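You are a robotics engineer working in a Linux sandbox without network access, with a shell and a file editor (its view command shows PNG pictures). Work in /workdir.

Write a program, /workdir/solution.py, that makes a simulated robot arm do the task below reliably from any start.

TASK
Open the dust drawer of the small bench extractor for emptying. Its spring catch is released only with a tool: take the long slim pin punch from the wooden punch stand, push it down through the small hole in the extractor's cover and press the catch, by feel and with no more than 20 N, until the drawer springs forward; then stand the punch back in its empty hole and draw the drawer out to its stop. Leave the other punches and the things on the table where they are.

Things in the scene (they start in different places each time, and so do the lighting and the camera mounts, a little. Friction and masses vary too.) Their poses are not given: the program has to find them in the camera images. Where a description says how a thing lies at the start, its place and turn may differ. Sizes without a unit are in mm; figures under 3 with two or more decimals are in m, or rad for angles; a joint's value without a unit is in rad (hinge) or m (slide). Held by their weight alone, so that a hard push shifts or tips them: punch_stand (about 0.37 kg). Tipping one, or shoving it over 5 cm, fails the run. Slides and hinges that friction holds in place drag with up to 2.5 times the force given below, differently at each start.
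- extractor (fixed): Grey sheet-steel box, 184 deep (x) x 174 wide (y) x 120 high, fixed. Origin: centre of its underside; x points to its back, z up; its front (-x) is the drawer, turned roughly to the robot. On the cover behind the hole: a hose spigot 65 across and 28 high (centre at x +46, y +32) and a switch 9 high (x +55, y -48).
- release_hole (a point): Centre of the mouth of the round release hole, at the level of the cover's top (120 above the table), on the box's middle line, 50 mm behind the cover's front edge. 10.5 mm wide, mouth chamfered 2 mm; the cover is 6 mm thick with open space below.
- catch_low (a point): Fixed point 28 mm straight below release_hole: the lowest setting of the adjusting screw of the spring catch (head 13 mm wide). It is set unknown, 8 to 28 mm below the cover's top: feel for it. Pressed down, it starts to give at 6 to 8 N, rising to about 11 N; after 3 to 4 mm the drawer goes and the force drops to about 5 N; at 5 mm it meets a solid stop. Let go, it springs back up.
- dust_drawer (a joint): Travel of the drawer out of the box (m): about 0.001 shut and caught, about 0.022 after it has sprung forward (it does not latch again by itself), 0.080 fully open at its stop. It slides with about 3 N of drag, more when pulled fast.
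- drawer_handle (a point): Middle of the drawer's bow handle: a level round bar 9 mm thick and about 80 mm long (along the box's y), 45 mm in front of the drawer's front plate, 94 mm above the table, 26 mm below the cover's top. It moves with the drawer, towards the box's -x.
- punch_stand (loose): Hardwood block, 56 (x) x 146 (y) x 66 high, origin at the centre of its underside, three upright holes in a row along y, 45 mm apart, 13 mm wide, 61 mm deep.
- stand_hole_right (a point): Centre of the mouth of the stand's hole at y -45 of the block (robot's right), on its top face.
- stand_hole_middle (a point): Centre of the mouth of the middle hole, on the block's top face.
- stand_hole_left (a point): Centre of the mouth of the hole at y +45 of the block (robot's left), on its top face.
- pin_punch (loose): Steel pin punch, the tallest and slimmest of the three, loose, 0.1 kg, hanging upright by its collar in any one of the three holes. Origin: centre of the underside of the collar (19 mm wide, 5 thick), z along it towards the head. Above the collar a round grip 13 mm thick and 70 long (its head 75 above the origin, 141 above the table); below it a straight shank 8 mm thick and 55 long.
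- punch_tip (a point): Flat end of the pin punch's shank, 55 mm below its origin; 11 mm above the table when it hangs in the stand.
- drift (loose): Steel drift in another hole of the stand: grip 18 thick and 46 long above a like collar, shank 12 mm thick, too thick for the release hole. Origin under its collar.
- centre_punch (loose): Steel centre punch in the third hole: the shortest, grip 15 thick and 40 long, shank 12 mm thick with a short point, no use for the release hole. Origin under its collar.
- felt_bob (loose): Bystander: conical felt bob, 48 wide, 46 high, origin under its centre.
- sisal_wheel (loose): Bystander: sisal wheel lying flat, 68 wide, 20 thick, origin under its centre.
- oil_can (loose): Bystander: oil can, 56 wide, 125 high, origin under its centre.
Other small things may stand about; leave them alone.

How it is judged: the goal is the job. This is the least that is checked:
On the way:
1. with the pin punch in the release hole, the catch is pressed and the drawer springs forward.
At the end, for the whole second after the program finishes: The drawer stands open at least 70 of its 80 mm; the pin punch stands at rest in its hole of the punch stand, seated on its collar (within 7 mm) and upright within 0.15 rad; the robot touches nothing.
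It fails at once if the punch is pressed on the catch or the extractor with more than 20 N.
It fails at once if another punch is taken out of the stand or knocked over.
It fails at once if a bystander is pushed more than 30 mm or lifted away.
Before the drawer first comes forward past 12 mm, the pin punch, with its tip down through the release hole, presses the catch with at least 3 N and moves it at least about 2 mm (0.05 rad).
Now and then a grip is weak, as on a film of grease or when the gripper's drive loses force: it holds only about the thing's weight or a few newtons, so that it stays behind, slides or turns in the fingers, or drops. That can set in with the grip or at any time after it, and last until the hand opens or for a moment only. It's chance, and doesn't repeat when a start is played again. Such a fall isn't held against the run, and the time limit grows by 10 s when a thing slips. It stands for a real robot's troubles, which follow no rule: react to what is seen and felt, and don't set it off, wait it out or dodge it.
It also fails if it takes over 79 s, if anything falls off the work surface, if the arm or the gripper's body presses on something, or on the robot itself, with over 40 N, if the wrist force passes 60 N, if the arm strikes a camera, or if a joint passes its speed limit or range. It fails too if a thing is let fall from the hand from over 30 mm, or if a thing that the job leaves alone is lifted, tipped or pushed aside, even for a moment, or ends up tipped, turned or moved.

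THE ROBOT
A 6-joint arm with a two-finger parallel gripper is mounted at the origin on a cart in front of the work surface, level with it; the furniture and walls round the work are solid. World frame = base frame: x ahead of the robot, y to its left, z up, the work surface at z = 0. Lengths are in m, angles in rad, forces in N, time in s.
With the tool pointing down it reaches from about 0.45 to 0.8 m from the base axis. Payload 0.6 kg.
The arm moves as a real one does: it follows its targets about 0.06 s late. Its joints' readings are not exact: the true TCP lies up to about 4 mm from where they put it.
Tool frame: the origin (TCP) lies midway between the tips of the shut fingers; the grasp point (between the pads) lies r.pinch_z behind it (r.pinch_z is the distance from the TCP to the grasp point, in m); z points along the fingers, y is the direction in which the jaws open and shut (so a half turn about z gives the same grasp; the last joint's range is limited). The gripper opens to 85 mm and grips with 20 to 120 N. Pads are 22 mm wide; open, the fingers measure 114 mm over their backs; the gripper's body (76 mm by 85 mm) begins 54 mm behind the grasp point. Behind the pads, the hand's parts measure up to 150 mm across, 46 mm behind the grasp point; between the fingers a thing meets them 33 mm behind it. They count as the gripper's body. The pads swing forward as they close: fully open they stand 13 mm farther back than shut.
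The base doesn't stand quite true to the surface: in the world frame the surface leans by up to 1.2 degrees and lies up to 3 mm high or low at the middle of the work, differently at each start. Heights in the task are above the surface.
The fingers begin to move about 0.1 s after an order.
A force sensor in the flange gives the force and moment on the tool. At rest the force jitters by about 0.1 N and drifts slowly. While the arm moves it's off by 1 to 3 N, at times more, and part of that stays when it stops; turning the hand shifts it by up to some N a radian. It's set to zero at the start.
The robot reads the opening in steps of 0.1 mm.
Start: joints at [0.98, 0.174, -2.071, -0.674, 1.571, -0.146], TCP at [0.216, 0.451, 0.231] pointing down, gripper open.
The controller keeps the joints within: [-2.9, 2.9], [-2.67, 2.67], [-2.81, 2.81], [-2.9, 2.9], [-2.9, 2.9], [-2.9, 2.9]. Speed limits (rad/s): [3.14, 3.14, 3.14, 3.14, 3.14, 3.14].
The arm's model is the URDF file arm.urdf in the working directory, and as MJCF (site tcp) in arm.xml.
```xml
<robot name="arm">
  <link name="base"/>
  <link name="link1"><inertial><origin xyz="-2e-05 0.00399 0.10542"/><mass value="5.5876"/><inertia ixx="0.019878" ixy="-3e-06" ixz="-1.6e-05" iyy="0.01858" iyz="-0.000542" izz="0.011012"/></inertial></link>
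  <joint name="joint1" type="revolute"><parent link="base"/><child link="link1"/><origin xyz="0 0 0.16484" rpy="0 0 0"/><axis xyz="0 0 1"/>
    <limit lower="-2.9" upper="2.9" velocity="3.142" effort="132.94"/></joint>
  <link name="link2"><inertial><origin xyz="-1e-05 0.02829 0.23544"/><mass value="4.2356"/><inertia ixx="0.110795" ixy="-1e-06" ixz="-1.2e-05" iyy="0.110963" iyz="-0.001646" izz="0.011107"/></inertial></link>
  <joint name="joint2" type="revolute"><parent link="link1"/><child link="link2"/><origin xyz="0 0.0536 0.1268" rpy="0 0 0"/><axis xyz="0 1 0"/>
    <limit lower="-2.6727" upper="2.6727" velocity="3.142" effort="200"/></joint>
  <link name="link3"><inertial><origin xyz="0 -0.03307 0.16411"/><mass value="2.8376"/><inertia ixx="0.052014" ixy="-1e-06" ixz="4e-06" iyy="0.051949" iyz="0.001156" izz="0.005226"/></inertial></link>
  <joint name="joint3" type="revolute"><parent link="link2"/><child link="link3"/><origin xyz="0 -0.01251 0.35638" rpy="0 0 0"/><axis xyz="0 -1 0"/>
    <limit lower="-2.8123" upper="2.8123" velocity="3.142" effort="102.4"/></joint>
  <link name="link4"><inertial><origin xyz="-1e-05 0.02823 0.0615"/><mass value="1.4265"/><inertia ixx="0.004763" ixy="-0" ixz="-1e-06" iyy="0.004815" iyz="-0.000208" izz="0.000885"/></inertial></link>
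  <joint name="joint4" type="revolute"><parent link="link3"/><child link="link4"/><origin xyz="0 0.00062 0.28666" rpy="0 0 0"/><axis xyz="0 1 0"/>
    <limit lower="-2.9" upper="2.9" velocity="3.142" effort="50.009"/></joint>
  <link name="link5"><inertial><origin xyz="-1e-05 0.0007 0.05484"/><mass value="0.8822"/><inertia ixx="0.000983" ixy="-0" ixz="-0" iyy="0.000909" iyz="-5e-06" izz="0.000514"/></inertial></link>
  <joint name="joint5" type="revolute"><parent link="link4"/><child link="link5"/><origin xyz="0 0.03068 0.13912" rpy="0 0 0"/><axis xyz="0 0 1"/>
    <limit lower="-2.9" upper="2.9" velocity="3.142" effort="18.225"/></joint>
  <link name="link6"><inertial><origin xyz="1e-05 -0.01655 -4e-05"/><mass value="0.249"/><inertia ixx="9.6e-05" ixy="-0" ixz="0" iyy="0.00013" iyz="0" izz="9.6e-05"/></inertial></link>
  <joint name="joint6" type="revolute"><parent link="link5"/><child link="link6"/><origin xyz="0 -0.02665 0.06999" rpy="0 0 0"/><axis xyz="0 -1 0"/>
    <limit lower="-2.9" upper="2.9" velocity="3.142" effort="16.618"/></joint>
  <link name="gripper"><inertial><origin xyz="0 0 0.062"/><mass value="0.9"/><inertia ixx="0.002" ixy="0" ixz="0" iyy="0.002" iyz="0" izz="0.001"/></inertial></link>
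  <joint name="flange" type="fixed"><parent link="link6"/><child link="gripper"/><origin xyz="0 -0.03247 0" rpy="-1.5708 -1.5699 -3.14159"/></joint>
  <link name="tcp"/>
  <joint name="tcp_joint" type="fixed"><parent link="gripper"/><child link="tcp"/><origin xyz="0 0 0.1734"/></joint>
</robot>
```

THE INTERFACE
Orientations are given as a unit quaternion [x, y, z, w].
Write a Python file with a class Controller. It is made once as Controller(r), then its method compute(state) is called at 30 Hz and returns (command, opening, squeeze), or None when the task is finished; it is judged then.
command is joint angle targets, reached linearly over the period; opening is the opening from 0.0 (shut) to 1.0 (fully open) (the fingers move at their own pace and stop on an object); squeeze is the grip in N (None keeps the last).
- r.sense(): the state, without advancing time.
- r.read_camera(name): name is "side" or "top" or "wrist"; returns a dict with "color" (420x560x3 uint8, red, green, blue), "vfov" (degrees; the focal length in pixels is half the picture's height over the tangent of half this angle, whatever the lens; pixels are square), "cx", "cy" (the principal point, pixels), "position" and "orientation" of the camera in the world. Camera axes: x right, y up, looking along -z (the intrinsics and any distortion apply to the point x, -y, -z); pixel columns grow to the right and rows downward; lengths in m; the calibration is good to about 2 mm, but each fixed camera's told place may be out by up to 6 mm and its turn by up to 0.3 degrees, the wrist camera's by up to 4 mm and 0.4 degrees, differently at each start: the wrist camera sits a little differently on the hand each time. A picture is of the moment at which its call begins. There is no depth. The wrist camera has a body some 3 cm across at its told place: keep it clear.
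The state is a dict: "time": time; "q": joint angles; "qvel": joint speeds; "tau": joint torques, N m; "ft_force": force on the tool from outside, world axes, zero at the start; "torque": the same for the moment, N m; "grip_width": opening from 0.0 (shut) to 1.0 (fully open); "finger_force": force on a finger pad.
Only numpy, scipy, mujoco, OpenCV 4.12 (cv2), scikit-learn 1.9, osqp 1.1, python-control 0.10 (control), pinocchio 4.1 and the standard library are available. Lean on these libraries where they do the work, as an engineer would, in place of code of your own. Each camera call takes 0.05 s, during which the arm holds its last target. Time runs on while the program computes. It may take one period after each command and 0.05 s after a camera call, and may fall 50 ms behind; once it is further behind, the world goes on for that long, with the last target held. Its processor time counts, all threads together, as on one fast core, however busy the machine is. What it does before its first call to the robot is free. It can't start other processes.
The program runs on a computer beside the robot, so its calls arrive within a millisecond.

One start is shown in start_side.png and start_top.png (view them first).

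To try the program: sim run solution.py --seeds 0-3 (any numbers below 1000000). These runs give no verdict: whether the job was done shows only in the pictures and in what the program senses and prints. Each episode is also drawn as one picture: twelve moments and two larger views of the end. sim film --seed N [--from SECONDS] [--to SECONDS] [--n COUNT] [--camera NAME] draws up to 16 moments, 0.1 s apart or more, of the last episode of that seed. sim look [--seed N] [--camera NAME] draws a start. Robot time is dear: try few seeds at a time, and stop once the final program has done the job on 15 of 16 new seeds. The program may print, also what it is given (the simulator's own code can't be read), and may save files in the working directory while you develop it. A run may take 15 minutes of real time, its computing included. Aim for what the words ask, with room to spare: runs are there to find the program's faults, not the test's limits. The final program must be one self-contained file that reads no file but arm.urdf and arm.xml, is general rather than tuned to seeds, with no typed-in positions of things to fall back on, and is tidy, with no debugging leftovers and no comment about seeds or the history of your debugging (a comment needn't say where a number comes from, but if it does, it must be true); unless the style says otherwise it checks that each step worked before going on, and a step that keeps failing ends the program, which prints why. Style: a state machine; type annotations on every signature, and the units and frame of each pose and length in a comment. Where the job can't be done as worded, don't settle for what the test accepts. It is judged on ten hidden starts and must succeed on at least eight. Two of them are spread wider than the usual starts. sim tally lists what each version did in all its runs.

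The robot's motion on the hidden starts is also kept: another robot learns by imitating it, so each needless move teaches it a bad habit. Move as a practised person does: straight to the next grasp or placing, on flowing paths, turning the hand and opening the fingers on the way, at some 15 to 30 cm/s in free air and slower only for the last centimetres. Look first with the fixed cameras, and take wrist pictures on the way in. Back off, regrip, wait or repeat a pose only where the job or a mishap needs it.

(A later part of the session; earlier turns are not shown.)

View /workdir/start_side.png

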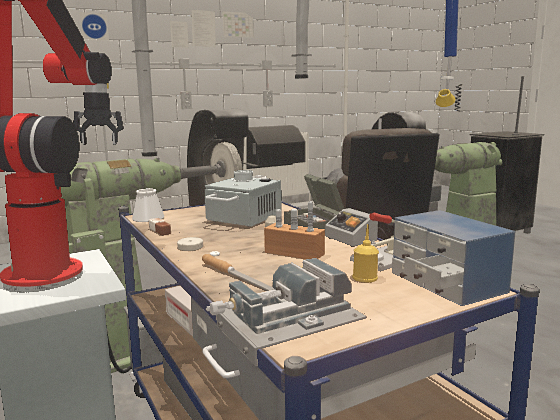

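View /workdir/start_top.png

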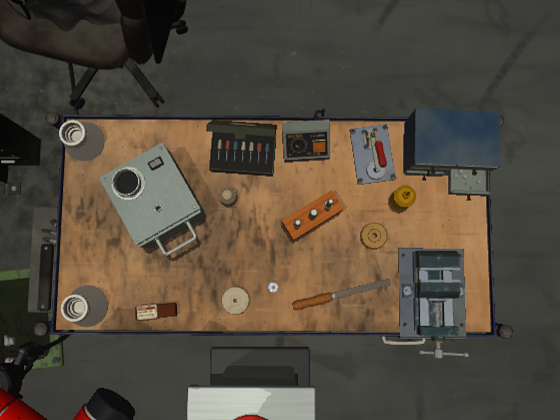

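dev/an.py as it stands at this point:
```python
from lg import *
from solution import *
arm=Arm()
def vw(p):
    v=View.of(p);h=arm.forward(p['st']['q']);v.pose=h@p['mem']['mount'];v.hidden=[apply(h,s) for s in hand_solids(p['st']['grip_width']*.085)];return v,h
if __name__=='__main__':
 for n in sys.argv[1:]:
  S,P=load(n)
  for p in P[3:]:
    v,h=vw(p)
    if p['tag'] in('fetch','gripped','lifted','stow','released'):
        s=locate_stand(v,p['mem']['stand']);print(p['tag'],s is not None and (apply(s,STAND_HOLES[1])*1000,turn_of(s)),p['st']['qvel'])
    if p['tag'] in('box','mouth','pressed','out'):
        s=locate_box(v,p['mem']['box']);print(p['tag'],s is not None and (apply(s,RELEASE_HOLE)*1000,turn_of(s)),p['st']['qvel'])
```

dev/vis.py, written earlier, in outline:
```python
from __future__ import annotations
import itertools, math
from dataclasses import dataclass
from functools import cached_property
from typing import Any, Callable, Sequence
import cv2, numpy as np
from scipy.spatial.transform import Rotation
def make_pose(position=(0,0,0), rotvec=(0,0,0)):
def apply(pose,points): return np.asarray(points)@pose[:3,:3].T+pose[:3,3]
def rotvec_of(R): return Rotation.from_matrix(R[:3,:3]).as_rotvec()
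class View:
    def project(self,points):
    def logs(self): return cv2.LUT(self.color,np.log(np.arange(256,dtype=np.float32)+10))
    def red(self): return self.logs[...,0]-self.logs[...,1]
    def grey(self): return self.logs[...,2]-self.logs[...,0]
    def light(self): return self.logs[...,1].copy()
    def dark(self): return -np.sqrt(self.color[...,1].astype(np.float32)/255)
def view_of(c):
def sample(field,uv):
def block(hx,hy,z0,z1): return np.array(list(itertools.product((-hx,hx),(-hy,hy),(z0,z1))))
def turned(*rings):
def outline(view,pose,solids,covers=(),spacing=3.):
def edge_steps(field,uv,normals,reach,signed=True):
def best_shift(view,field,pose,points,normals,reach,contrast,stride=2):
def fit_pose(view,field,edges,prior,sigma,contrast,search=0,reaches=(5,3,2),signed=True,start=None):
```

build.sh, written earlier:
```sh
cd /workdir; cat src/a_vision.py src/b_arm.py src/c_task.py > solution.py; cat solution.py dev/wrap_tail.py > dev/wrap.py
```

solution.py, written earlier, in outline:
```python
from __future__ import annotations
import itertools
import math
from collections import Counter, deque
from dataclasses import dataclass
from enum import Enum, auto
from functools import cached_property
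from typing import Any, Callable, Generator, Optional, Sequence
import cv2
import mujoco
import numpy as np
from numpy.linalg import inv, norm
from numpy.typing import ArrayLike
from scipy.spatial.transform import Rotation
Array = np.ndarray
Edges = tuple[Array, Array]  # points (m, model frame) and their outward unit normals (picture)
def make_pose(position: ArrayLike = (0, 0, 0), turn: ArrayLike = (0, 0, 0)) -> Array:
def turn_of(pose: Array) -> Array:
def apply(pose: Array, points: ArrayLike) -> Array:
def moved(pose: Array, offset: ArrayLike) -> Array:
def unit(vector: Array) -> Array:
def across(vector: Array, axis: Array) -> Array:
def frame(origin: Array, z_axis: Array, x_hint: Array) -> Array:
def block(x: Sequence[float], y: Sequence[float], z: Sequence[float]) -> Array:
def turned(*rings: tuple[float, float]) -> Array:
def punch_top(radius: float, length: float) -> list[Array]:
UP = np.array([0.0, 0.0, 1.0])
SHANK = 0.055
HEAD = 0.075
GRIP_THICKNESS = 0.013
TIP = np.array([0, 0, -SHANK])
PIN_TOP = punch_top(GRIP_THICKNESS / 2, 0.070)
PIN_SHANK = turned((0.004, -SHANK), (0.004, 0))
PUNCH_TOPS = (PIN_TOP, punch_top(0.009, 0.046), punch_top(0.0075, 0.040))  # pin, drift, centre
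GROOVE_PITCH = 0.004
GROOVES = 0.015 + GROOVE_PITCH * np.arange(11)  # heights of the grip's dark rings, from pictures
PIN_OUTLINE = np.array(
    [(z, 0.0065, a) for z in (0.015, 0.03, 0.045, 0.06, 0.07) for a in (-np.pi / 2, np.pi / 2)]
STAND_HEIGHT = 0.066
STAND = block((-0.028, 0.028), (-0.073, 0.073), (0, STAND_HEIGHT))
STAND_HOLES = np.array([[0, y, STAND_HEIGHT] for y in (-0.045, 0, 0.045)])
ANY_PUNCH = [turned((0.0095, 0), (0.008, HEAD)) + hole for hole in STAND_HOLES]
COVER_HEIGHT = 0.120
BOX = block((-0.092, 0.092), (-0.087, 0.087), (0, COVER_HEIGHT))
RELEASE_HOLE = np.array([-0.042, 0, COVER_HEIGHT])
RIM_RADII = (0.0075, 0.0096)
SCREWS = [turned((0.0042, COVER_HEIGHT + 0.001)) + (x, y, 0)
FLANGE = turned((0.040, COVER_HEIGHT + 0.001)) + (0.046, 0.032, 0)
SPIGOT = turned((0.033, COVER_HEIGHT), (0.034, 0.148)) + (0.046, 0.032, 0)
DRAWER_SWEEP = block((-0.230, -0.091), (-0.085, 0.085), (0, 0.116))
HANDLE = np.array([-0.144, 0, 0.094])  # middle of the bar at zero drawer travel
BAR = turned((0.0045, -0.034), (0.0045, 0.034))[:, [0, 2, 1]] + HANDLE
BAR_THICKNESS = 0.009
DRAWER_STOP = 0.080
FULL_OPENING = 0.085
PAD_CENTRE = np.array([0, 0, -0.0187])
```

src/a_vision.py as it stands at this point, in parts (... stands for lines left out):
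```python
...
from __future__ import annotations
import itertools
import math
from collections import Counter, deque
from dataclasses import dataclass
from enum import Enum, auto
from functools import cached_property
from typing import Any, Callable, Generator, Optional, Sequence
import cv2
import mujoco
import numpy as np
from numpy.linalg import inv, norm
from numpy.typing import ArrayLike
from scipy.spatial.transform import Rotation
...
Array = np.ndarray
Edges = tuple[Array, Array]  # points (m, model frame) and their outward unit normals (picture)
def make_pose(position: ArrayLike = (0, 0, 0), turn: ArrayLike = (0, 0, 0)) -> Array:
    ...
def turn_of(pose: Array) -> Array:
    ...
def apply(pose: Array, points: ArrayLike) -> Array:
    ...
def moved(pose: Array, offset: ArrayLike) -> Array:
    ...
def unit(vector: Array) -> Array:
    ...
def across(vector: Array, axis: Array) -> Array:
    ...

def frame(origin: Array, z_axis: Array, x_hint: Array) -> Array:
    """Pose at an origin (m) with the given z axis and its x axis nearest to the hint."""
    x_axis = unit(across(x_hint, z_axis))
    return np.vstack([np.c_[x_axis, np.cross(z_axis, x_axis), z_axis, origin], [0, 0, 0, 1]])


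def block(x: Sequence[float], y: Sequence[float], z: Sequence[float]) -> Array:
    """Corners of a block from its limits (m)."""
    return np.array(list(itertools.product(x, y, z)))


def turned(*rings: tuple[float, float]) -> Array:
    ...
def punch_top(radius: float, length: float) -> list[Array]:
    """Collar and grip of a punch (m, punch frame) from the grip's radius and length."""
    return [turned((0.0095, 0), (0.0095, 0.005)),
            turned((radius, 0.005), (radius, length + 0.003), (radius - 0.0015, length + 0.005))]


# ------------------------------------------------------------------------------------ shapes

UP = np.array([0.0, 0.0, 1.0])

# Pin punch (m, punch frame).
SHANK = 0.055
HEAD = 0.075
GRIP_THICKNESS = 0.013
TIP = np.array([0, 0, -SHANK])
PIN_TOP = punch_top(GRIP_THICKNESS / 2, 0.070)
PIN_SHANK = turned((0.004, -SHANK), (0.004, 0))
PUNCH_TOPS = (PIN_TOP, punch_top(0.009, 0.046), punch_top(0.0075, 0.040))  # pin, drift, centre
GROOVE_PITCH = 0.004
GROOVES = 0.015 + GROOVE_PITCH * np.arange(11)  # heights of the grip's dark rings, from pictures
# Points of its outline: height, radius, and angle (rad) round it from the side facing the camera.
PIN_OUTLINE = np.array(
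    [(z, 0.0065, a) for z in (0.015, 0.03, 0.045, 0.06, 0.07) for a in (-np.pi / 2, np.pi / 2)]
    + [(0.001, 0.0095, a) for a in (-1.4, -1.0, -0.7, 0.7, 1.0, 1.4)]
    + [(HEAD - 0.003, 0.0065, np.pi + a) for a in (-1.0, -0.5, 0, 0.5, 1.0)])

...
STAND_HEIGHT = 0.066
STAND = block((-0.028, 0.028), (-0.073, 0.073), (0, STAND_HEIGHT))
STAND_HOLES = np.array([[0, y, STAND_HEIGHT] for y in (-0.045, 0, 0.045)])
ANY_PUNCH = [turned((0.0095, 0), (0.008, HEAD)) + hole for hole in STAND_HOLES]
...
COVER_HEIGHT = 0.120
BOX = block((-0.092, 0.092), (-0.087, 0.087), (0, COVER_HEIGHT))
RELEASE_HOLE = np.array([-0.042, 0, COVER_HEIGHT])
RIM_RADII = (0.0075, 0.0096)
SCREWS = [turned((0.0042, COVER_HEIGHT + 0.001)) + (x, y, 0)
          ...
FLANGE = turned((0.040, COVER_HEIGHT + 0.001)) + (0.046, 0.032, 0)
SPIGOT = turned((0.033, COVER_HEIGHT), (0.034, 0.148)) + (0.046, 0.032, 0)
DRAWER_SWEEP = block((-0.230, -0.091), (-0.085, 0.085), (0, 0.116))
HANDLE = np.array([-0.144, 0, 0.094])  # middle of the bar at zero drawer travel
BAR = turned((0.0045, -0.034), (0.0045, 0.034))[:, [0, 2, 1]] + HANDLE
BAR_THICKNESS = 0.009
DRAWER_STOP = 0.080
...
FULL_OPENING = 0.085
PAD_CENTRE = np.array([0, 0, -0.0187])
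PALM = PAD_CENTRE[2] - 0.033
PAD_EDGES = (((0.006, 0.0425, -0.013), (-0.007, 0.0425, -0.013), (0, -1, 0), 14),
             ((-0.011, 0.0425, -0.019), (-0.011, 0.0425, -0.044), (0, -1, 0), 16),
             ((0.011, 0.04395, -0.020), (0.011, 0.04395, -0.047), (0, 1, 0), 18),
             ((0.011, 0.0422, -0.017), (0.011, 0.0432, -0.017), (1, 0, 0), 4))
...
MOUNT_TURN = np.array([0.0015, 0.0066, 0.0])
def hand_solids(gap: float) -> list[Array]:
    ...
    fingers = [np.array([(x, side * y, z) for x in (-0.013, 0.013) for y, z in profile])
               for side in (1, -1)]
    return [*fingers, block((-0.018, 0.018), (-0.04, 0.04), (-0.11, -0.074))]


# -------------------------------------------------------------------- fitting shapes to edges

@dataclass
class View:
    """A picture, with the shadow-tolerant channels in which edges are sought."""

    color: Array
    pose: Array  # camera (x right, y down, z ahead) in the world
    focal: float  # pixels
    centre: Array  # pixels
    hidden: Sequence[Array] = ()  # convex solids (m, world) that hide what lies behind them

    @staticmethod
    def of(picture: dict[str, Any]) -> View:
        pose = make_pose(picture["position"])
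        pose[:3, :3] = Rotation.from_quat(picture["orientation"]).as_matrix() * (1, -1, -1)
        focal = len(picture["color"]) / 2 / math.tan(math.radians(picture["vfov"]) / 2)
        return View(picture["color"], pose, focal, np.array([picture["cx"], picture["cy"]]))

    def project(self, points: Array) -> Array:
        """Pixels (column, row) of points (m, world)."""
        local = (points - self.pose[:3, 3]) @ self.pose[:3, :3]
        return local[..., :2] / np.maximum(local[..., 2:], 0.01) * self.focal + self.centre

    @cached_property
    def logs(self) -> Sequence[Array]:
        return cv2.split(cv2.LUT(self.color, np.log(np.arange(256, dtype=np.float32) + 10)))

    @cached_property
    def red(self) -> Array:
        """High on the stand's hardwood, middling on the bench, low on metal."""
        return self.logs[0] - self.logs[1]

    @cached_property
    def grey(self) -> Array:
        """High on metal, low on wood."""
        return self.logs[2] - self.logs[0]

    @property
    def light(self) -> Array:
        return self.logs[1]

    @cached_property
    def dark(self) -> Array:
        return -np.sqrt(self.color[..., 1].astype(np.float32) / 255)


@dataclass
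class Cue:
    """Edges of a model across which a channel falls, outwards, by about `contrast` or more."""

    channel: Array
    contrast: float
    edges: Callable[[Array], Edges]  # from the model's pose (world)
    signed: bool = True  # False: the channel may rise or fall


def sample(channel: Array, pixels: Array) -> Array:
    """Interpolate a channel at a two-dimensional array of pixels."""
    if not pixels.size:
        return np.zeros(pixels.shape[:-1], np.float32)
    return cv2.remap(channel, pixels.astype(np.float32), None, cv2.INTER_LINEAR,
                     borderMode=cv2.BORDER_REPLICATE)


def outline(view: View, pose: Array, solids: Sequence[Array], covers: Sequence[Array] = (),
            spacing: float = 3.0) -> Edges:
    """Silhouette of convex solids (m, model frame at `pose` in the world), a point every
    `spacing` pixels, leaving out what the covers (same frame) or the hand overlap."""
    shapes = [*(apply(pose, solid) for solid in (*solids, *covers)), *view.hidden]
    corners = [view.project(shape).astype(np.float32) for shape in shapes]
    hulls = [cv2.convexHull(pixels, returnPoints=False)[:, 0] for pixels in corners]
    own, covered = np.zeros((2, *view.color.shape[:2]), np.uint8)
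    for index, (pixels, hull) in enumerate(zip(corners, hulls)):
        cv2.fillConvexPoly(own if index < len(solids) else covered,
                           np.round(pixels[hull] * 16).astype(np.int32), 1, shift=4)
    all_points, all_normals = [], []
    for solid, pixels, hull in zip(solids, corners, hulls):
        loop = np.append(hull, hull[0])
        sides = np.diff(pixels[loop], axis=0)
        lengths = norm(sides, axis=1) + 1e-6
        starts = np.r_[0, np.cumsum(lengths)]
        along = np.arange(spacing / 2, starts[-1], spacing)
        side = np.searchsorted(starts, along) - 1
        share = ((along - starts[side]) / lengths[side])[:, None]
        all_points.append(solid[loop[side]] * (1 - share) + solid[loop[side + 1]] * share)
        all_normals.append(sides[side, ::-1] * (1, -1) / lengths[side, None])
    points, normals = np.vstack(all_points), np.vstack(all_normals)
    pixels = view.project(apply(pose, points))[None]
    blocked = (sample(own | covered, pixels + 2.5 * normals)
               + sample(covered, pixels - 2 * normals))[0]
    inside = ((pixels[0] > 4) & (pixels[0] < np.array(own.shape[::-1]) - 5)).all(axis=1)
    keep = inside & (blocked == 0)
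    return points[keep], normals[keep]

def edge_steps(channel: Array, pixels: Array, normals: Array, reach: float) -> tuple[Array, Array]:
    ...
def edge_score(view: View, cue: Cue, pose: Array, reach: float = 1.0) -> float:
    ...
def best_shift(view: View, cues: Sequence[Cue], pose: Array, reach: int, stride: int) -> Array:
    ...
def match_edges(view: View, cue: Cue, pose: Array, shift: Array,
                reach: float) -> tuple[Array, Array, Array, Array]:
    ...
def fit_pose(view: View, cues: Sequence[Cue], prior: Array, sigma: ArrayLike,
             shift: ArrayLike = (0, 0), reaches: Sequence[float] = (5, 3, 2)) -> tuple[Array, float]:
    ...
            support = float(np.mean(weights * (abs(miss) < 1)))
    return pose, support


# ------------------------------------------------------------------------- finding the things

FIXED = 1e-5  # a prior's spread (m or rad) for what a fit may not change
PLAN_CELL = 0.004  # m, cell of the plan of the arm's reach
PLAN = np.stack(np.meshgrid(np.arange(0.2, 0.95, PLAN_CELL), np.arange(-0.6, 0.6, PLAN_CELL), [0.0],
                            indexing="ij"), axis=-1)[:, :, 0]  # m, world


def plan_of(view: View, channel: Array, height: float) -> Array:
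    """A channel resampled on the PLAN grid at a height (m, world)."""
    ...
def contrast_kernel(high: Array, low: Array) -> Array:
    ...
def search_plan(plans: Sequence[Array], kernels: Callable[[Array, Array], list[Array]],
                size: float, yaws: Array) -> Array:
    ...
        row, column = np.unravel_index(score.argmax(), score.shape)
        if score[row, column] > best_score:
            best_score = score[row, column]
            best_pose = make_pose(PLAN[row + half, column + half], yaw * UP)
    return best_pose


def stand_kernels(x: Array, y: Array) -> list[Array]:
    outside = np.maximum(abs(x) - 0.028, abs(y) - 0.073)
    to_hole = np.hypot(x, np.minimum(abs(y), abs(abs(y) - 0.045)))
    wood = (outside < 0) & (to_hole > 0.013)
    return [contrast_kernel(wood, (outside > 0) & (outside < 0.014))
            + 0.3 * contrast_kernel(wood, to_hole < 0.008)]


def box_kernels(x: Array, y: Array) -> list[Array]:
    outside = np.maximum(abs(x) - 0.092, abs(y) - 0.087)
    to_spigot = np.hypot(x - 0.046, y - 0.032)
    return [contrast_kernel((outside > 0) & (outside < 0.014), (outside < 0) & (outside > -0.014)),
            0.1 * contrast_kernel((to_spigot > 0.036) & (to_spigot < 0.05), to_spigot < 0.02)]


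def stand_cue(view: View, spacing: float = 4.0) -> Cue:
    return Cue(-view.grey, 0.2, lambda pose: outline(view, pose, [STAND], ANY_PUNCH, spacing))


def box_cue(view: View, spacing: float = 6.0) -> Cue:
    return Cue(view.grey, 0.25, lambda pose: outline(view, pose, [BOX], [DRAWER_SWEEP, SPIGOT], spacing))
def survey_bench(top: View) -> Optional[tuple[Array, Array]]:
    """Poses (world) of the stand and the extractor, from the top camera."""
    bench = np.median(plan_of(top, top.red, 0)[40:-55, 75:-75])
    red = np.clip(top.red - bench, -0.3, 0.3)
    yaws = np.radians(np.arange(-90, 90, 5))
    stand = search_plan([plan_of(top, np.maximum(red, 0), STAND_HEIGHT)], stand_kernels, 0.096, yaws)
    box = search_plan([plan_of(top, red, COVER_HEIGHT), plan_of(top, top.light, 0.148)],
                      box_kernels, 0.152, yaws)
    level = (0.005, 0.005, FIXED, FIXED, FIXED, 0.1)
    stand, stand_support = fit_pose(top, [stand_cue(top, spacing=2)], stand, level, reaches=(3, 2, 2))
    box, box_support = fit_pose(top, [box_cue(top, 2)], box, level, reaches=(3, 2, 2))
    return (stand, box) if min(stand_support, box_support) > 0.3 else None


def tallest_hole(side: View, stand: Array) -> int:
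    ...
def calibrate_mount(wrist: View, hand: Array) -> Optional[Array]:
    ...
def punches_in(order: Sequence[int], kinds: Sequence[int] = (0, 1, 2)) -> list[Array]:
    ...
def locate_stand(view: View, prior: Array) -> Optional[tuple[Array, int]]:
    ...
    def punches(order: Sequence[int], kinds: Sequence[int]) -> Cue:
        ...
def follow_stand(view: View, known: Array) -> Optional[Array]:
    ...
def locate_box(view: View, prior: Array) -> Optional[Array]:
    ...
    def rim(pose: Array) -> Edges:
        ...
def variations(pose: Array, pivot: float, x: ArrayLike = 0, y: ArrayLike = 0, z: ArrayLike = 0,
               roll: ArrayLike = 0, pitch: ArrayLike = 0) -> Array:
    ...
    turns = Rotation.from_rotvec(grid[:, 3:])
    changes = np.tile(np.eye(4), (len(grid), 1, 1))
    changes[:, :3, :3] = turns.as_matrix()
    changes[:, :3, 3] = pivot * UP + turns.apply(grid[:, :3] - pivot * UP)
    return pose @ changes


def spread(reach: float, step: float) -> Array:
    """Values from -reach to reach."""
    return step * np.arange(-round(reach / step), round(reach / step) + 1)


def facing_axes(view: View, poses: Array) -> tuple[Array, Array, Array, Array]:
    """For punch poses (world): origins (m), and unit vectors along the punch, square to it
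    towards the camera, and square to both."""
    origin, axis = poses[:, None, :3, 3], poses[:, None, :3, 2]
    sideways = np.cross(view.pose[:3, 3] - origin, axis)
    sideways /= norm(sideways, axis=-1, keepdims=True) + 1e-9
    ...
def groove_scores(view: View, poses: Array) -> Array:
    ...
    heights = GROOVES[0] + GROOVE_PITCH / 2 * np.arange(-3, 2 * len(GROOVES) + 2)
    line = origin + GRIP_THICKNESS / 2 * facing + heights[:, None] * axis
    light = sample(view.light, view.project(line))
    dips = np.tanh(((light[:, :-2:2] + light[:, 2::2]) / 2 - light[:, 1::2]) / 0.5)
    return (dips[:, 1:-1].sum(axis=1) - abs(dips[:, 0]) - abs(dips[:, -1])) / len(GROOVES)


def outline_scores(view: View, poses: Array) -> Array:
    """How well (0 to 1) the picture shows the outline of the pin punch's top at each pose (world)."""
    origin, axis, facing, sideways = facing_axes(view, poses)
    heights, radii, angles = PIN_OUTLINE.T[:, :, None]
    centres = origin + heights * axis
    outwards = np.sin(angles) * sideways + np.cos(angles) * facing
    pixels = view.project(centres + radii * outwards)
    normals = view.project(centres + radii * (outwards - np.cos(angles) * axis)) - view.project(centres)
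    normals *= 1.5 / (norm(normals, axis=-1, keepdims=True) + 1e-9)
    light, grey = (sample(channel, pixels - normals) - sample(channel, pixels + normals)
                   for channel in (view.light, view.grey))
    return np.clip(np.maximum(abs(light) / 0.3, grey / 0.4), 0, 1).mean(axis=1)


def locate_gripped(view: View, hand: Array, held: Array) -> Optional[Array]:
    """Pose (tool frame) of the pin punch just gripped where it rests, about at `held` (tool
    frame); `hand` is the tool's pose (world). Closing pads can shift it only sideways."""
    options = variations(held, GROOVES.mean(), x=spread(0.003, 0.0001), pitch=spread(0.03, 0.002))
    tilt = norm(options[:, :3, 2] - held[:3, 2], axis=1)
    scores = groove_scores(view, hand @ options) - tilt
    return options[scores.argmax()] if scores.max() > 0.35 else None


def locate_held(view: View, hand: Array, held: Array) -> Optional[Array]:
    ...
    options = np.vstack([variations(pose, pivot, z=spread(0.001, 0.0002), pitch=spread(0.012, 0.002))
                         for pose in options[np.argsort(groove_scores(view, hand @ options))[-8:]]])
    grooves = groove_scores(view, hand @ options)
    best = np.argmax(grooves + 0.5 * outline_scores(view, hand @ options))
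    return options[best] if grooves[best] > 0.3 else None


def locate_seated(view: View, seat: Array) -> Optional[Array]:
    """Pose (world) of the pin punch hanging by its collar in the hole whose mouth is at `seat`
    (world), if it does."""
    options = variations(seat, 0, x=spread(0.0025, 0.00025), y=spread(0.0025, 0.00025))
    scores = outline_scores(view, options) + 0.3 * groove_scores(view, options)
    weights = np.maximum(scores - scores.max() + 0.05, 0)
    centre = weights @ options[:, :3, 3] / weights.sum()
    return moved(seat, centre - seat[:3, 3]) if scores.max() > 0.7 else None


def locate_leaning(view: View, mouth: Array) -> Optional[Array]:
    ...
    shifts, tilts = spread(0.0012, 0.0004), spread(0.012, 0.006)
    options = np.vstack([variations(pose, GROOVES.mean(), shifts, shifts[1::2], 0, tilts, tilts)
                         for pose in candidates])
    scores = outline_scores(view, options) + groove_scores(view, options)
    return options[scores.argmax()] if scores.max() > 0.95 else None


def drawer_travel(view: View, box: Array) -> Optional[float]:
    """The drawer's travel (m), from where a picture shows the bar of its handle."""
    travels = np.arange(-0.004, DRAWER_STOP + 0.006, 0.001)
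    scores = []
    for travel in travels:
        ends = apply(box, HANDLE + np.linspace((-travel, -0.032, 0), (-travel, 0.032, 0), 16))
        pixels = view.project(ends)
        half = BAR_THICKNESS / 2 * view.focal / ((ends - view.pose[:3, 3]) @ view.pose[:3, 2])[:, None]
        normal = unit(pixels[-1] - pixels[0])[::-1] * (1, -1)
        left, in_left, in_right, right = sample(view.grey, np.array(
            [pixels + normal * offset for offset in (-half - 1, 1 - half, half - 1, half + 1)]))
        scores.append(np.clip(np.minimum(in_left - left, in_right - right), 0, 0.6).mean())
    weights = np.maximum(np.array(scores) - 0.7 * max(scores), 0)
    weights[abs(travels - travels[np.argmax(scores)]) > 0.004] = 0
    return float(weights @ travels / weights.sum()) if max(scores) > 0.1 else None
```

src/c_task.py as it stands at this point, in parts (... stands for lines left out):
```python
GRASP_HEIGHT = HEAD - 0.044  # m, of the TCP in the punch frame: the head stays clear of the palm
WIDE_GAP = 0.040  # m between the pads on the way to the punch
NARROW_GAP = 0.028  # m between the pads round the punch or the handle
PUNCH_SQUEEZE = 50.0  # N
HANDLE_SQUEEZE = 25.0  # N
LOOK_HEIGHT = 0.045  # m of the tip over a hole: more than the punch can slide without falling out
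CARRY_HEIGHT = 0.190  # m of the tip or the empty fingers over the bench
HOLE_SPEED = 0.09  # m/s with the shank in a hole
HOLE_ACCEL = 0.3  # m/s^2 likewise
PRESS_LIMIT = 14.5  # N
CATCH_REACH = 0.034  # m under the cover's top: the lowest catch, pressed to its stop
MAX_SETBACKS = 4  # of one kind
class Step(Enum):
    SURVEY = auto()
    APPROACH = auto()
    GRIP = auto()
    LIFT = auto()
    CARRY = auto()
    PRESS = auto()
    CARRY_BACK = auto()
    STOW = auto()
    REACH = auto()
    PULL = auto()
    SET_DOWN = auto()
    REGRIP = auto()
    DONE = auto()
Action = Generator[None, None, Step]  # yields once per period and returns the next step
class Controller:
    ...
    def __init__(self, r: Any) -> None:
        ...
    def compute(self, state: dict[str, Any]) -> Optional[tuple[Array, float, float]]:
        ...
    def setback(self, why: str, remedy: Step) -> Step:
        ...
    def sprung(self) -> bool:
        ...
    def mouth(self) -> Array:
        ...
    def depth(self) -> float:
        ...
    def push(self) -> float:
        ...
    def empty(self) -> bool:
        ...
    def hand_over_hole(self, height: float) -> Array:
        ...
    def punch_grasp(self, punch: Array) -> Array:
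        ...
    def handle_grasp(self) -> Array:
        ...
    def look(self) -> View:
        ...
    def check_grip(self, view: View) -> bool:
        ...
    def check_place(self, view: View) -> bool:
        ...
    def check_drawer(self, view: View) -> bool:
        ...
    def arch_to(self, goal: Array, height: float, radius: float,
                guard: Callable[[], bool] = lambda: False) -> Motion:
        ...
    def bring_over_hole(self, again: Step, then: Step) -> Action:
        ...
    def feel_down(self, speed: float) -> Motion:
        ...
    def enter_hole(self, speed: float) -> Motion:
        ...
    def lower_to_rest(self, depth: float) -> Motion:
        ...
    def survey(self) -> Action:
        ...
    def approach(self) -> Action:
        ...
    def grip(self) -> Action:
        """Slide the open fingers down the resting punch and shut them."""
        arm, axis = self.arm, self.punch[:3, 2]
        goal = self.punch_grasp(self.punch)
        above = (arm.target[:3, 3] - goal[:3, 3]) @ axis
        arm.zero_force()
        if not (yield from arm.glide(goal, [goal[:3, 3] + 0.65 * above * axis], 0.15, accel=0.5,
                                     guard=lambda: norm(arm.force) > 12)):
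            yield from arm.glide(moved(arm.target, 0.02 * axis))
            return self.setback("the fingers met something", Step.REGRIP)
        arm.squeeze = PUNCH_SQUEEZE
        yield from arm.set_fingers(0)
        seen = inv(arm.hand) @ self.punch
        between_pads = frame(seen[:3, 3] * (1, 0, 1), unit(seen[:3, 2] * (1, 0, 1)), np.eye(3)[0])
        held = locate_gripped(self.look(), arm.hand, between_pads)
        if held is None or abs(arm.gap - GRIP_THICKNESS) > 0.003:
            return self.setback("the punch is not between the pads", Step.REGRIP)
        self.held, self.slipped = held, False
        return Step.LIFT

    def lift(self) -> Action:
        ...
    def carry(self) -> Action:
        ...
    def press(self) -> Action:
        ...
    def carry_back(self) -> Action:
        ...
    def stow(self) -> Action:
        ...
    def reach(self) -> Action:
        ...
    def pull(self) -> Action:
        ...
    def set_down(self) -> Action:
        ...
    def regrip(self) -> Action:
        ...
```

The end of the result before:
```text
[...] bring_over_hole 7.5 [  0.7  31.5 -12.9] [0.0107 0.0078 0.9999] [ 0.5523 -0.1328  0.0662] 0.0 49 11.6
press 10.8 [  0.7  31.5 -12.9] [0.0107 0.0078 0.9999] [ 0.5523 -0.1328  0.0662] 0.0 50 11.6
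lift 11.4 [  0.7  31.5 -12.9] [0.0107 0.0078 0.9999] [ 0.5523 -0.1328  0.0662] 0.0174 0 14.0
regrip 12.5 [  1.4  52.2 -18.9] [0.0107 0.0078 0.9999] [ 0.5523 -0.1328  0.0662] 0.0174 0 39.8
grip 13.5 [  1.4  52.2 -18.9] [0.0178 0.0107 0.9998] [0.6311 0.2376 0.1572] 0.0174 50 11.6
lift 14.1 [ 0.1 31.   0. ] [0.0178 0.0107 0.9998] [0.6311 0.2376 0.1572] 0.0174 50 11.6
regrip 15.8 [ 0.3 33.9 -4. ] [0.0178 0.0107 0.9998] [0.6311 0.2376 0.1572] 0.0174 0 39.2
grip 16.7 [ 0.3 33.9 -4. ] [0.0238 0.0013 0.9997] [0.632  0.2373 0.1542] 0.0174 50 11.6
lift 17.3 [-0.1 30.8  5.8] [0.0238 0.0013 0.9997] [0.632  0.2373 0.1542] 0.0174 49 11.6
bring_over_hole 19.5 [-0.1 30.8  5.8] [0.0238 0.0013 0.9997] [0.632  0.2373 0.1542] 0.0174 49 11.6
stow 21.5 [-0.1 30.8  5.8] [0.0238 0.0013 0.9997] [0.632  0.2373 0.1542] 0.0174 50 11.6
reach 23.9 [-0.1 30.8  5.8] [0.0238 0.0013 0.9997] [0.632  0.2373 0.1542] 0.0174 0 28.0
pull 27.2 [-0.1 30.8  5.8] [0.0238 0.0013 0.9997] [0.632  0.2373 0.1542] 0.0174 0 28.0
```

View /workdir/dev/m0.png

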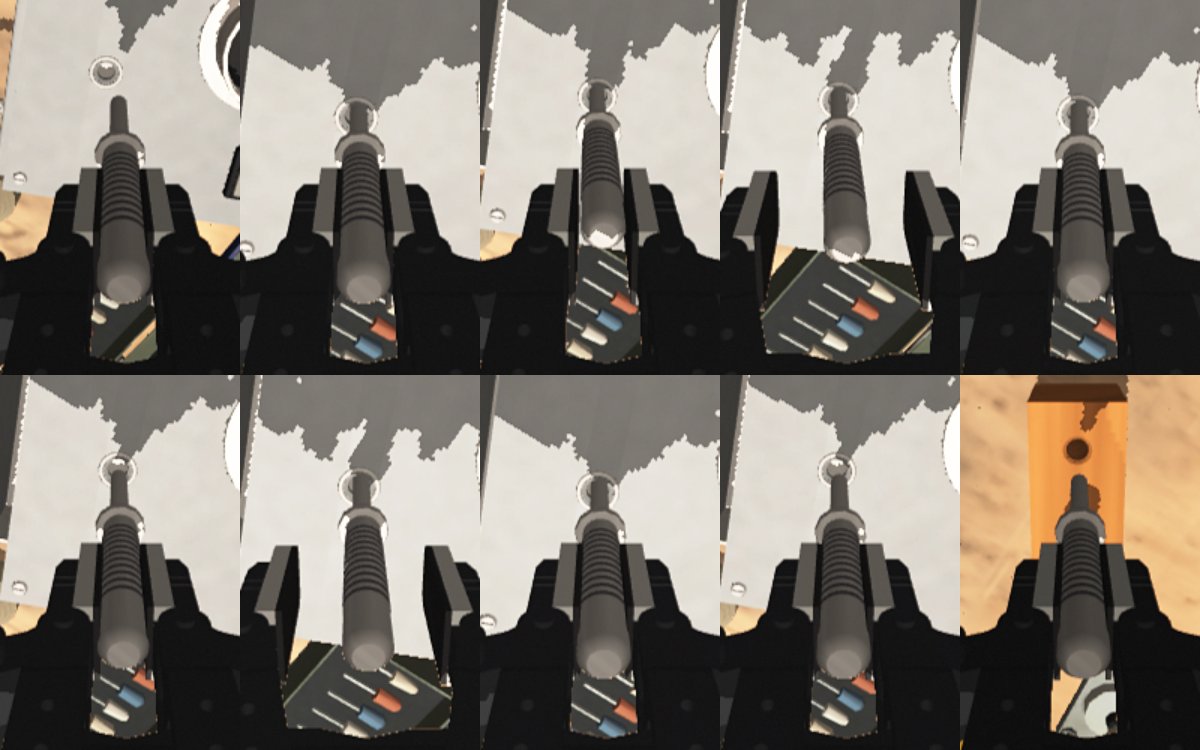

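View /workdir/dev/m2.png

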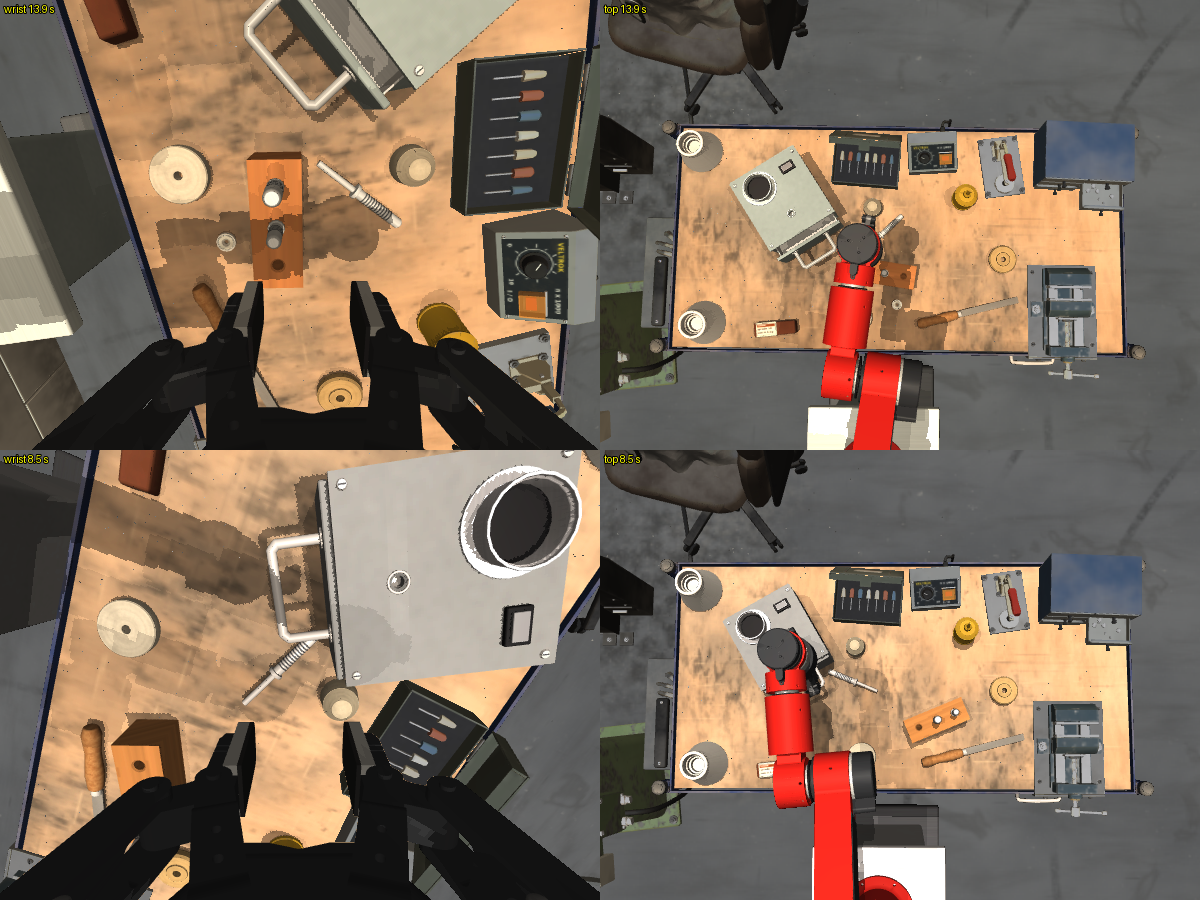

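```bash
cd /workdir; python - <<'E'
s=open('src/a_vision.py').read()
# generic plan search
a=s.index("PLAN_CELL = ");b=s.index("def stand_kernels")
s=s[:a]+'''

@dataclass
class Plan:
    """A level grid on which a picture is redrawn as if seen from straight above."""

    centre: Array  # m, world
    reach: tuple[float, float]  # m from the centre along the world's x and y
    cell: float  # m

    @cached_property
    def points(self) -> Array:
        """Middles (m, world) of the cells."""
        grid = np.meshgrid(*(spread(reach, self.cell) for reach in self.reach), 0.0, indexing="ij")
        return self.centre + np.stack(grid, axis=-1)[:, :, 0]

    def draw(self, view: View, channel: Array, height: float = 0.0) -> Array:
        """The channel on the grid, for things at a height (m) above it."""
        return sample(channel, view.project(self.points + height * UP))

    def search(self, drawings: Sequence[Array], kernels: Callable[[Array, Array], list[Array]],
               size: float) -> Array:
        """Pose (world; yaw within a quarter turn of zero) at which the drawings respond most to
        kernels, which are given over x and y (m, model frame) out to `size` (m)."""
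        half = round(size / self.cell)
        dx, dy = self.cell * np.mgrid[-half:half + 1, -half:half + 1]
        best_score, best_pose = -math.inf, np.eye(4)
        for yaw in np.radians(np.arange(-90, 90, 5)):
            cos, sin = math.cos(yaw), math.sin(yaw)
            score = sum(cv2.matchTemplate(drawing, kernel, cv2.TM_CCORR) for drawing, kernel
                        in zip(drawings, kernels(cos * dx + sin * dy, cos * dy - sin * dx)))
            row, column = np.unravel_index(score.argmax(), score.shape)
            if score[row, column] > best_score:
                best_score = score[row, column]
                best_pose = make_pose(self.points[row + half, column + half], yaw * UP)
        return best_pose


def contrast_kernel(high: Array, low: Array) -> Array:
    return (high / high.sum() - low / low.sum()).astype(np.float32)


'''+s[b:]
s=s.replace('''def stand_cue(''','''def groove_kernels(x: Array, y: Array) -> list[Array]:
    grip = (abs(x) < len(GROOVES) * GROOVE_PITCH / 2) & (abs(y) < 0.005)
    wave = np.cos(2 * np.pi * x / GROOVE_PITCH) * grip
    return [contrast_kernel(np.maximum(-wave, 0), np.maximum(wave, 0))]


def stand_cue(''',1)
a=s.index("    bench = np.median(plan_of");b=s.index("    level = (")
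s=s[:a]+'''    plan = Plan(np.array([0.575, 0, 0]), (0.375, 0.6), 0.004)  # all that the arm can reach
    red, light = (cv2.GaussianBlur(channel, (0, 0), 0.7) for channel in (top.red, top.light))
    red = np.clip(red - np.median(plan.draw(top, red)[40:-55, 75:-75]), -0.3, 0.3)
    stand = plan.search([plan.draw(top, np.maximum(red, 0), STAND_HEIGHT)], stand_kernels, 0.096)
    box = plan.search([plan.draw(top, red, COVER_HEIGHT), plan.draw(top, light, SPIGOT[:, 2].max())],
                      box_kernels, 0.152)
'''+s[b:]
sp='''def spread(reach: float, step: float) -> Array:
    """Values from -reach to reach."""
    return step * np.arange(-round(reach / step), round(reach / step) + 1)


'''
s=s.replace(sp,'').replace("def block(",sp+"def block(")
a=s.index("def locate_gripped(");b=s.index("def locate_seated(")
s=s[:a]+'''def search_held(view: View, hand: Array, guess: Array, shifts: ArrayLike = (0,)) -> Optional[Array]:
    """Pose (tool frame) of the pin punch, however far it has slid or turned between the pads from
    a guess (tool frame), trying sideways shifts (m); `hand` is the tool's pose (world)."""
    pivot, likely = min(apply(inv(guess), PAD_CENTRE)[2], HEAD), []
    for shift in shifts:
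        options = variations(guess, pivot, shift, z=spread(0.045, 0.0007), pitch=spread(0.6, 0.008))
        head = options[:, 2] @ (0, 0, HEAD, 1)
        options = options[(head > 0.002 - HEAD) & (head < 0)]
        likely += list(options[np.argsort(groove_scores(view, hand @ options))[-8:]])
    options = np.vstack([variations(pose, pivot, z=spread(0.001, 0.0002), pitch=spread(0.012, 0.002))
                         for pose in likely])
    grooves = groove_scores(view, hand @ options)
    best = np.argmax(grooves + 0.5 * outline_scores(view, hand @ options))
    return options[best] if grooves[best] > 0.3 else None


def locate_held(view: View, hand: Array, held: Array) -> Optional[Array]:
    """Pose (tool frame) of the pin punch: `held` itself unless it has slipped since."""
    pivot = min(apply(inv(held), PAD_CENTRE)[2], HEAD)
    near = groove_scores(view, hand @ variations(held, pivot, z=spread(0.0005, 0.00025)))
    rivals = groove_scores(view, hand @ variations(held, pivot, z=spread(0.009, 0.0005),
                                                   pitch=spread(0.04, 0.005)))
    return held if near.max() > max(0.4, 0.92 * rivals.max()) else search_held(view, hand, held)


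def locate_gripped(view: View, hand: Array, punch: Array) -> Optional[Array]:
    """Pose (tool frame) of the pin punch just gripped where it rested, at `punch` (world)."""
    seen = inv(hand) @ punch
    between_pads = frame(seen[:3, 3] * (1, 0, 1), unit(seen[:3, 2] * (1, 0, 1)), np.eye(3)[0])
    options = variations(between_pads, GROOVES.mean(), spread(0.003, 0.0001), pitch=spread(0.03, 0.002))
    tilts = norm(options[:, :3, 2] - between_pads[:3, 2], axis=1)
    return locate_held(view, hand, options[np.argmax(groove_scores(view, hand @ options) - tilts)])


'''+s[b:]
s=s.replace("def drawer_travel(",'''def locate_lying(view: View, spot: Array, reach: float) -> Optional[Array]:
    """Pose (world; x up) of the pin punch lying on a level surface within `reach` (m) of a spot
    on it (m, world), if it does."""
    plan = Plan(spot + (LYING_HEIGHT + GRIP_THICKNESS / 2) * UP, (reach, reach), 0.001)
    grooves = plan.search([plan.draw(view, view.light)], groove_kernels, 0.024)
    middle, best_score, best = grooves[:3, 3] - GRIP_THICKNESS / 2 * UP, 1.0, None
    for way in (grooves[:3, 0], -grooves[:3, 0]):
        axis = unit(way - LYING_SLOPE * UP)
        options = variations(frame(middle - GROOVES.mean() * axis, axis, UP), GROOVES.mean(), 0,
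                             spread(0.003, 0.0005), spread(0.009, 0.0005), spread(0.1, 0.02))
        edges = outline(view, options[len(options) // 2], [*PIN_TOP, PIN_SHANK])
        if len(edges[0]) < 20:
            continue
        scores = groove_scores(view, options) + side_scores(view, options, edges)
        global SC;SC.append(scores.max())
        if scores.max() > best_score:
            best_score, best = scores.max(), options[scores.argmax()]
    return best


def drawer_travel(''')
a=s.index("def outline_scores(");b=s.index("def search_held(")
s=s[:a]+'''def border_scores(view: View, pixels: Array, normals: Array) -> Array:
    """How clearly (0 to 1) each row of pixels lies on the border of something made of steel."""
    light, grey = (sample(channel, pixels - 1.5 * normals) - sample(channel, pixels + 1.5 * normals)
                   for channel in (view.light, view.grey))
    return np.clip(np.maximum(abs(light) / 0.3, grey / 0.4), 0, 1).mean(axis=1)


def outline_scores(view: View, poses: Array) -> Array:
    """How well (0 to 1) the picture shows the upright pin punch's top at each pose (world)."""
    origin, axis, facing, sideways = facing_axes(view, poses)
    heights, radii, angles = PIN_OUTLINE.T[:, :, None]
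    centres = origin + heights * axis
    outwards = np.sin(angles) * sideways + np.cos(angles) * facing
    normals = view.project(centres + radii * (outwards - np.cos(angles) * axis)) - view.project(centres)
    normals /= norm(normals, axis=-1, keepdims=True) + 1e-9
    return border_scores(view, view.project(centres + radii * outwards), normals)


'''+s[b:]
s=s.replace('''        edges = outline(view, options[len(options) // 2], [*PIN_TOP, PIN_SHANK])
        if len(edges[0]) < 20:
            continue
        scores = groove_scores(view, options) + side_scores(view, options, edges)
''','''        points, normals = outline(view, options[len(options) // 2], [*PIN_TOP, PIN_SHANK])
        if len(points) < 20:
            continue
        pixels = view.project(points @ options[:, :3, :3].transpose(0, 2, 1) + options[:, None, :3, 3])
        scores = groove_scores(view, options) + border_scores(view, pixels, normals)
''')
s=s.replace("GROOVE_PITCH = 0.004\n","LYING_HEIGHT = 0.008  # of the middle of the grip, when it lies on its collar and head\nLYING_SLOPE = 0.044  # rad, likewise\nGROOVE_PITCH = 0.004\n")
s=s.replace("UP = np.array([0.0, 0.0, 1.0])","SC=[]\nUP = np.array([0.0, 0.0, 1.0])")
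open('src/a_vision.py','w').write(s)
s=open('src/c_task.py').read()
a=s.index("        seen = inv(arm.hand) @ self.punch");b=s.index("        if held is None or abs(arm.gap")
s=s[:a]+"        held = locate_gripped(self.look(), arm.hand, self.punch)\n"+s[b:]
open('src/c_task.py','w').write(s)
E
sh dev/build.sh; cat > dev/ly.py <<'E'
from an import *
import solution,time
from vis import draw
ims=[]
for n,i in ((22,-1),(24,-1),(19,3),(19,6),(20,-2),(21,6)):
    S,P=load(n);p=P[i];v,h=vw(p)
    for z in (0,.12):
        solution.SC.clear();t=time.time();r=locate_lying(v,np.r_[h[:2,3],z+(p['mem']['box'] if z else p['mem']['stand'])[2,3]],.25 if z==0 else .12);print(n,z,np.round(solution.SC,2),r is not None and r[:3,3],round(time.time()-t,2))
        if z==0: ims.append(draw(v,(0,0,560,420),2,[] if r is None else [(apply(r,outline(v,r,[*PIN_TOP,PIN_SHANK])[0]),(255,0,0))]))
grid(ims[:2],2)
E
python dev/ly.py
```

View /workdir/dev/m0.png

```text
22 0 [1.73 1.26] [ 0.5695 -0.0056  0.0078] 0.22
22 0.12 [0.36 0.36] False 0.07
24 0 [1.66 1.43] [0.5451 0.0577 0.0063] 0.18
24 0.12 [0.51 0.63] False 0.12
19 0 [0.38 0.56] False 0.18
19 0.12 [0.39] False 0.04
19 0 [] False 0.11
19 0.12 [] False 0.02
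20 0 [0.53 0.37] False 0.23
20 0.12 [0.5] False 0.06
21 0 [] False 0.12
21 0.12 [0.46 0.56] False 0.13
```

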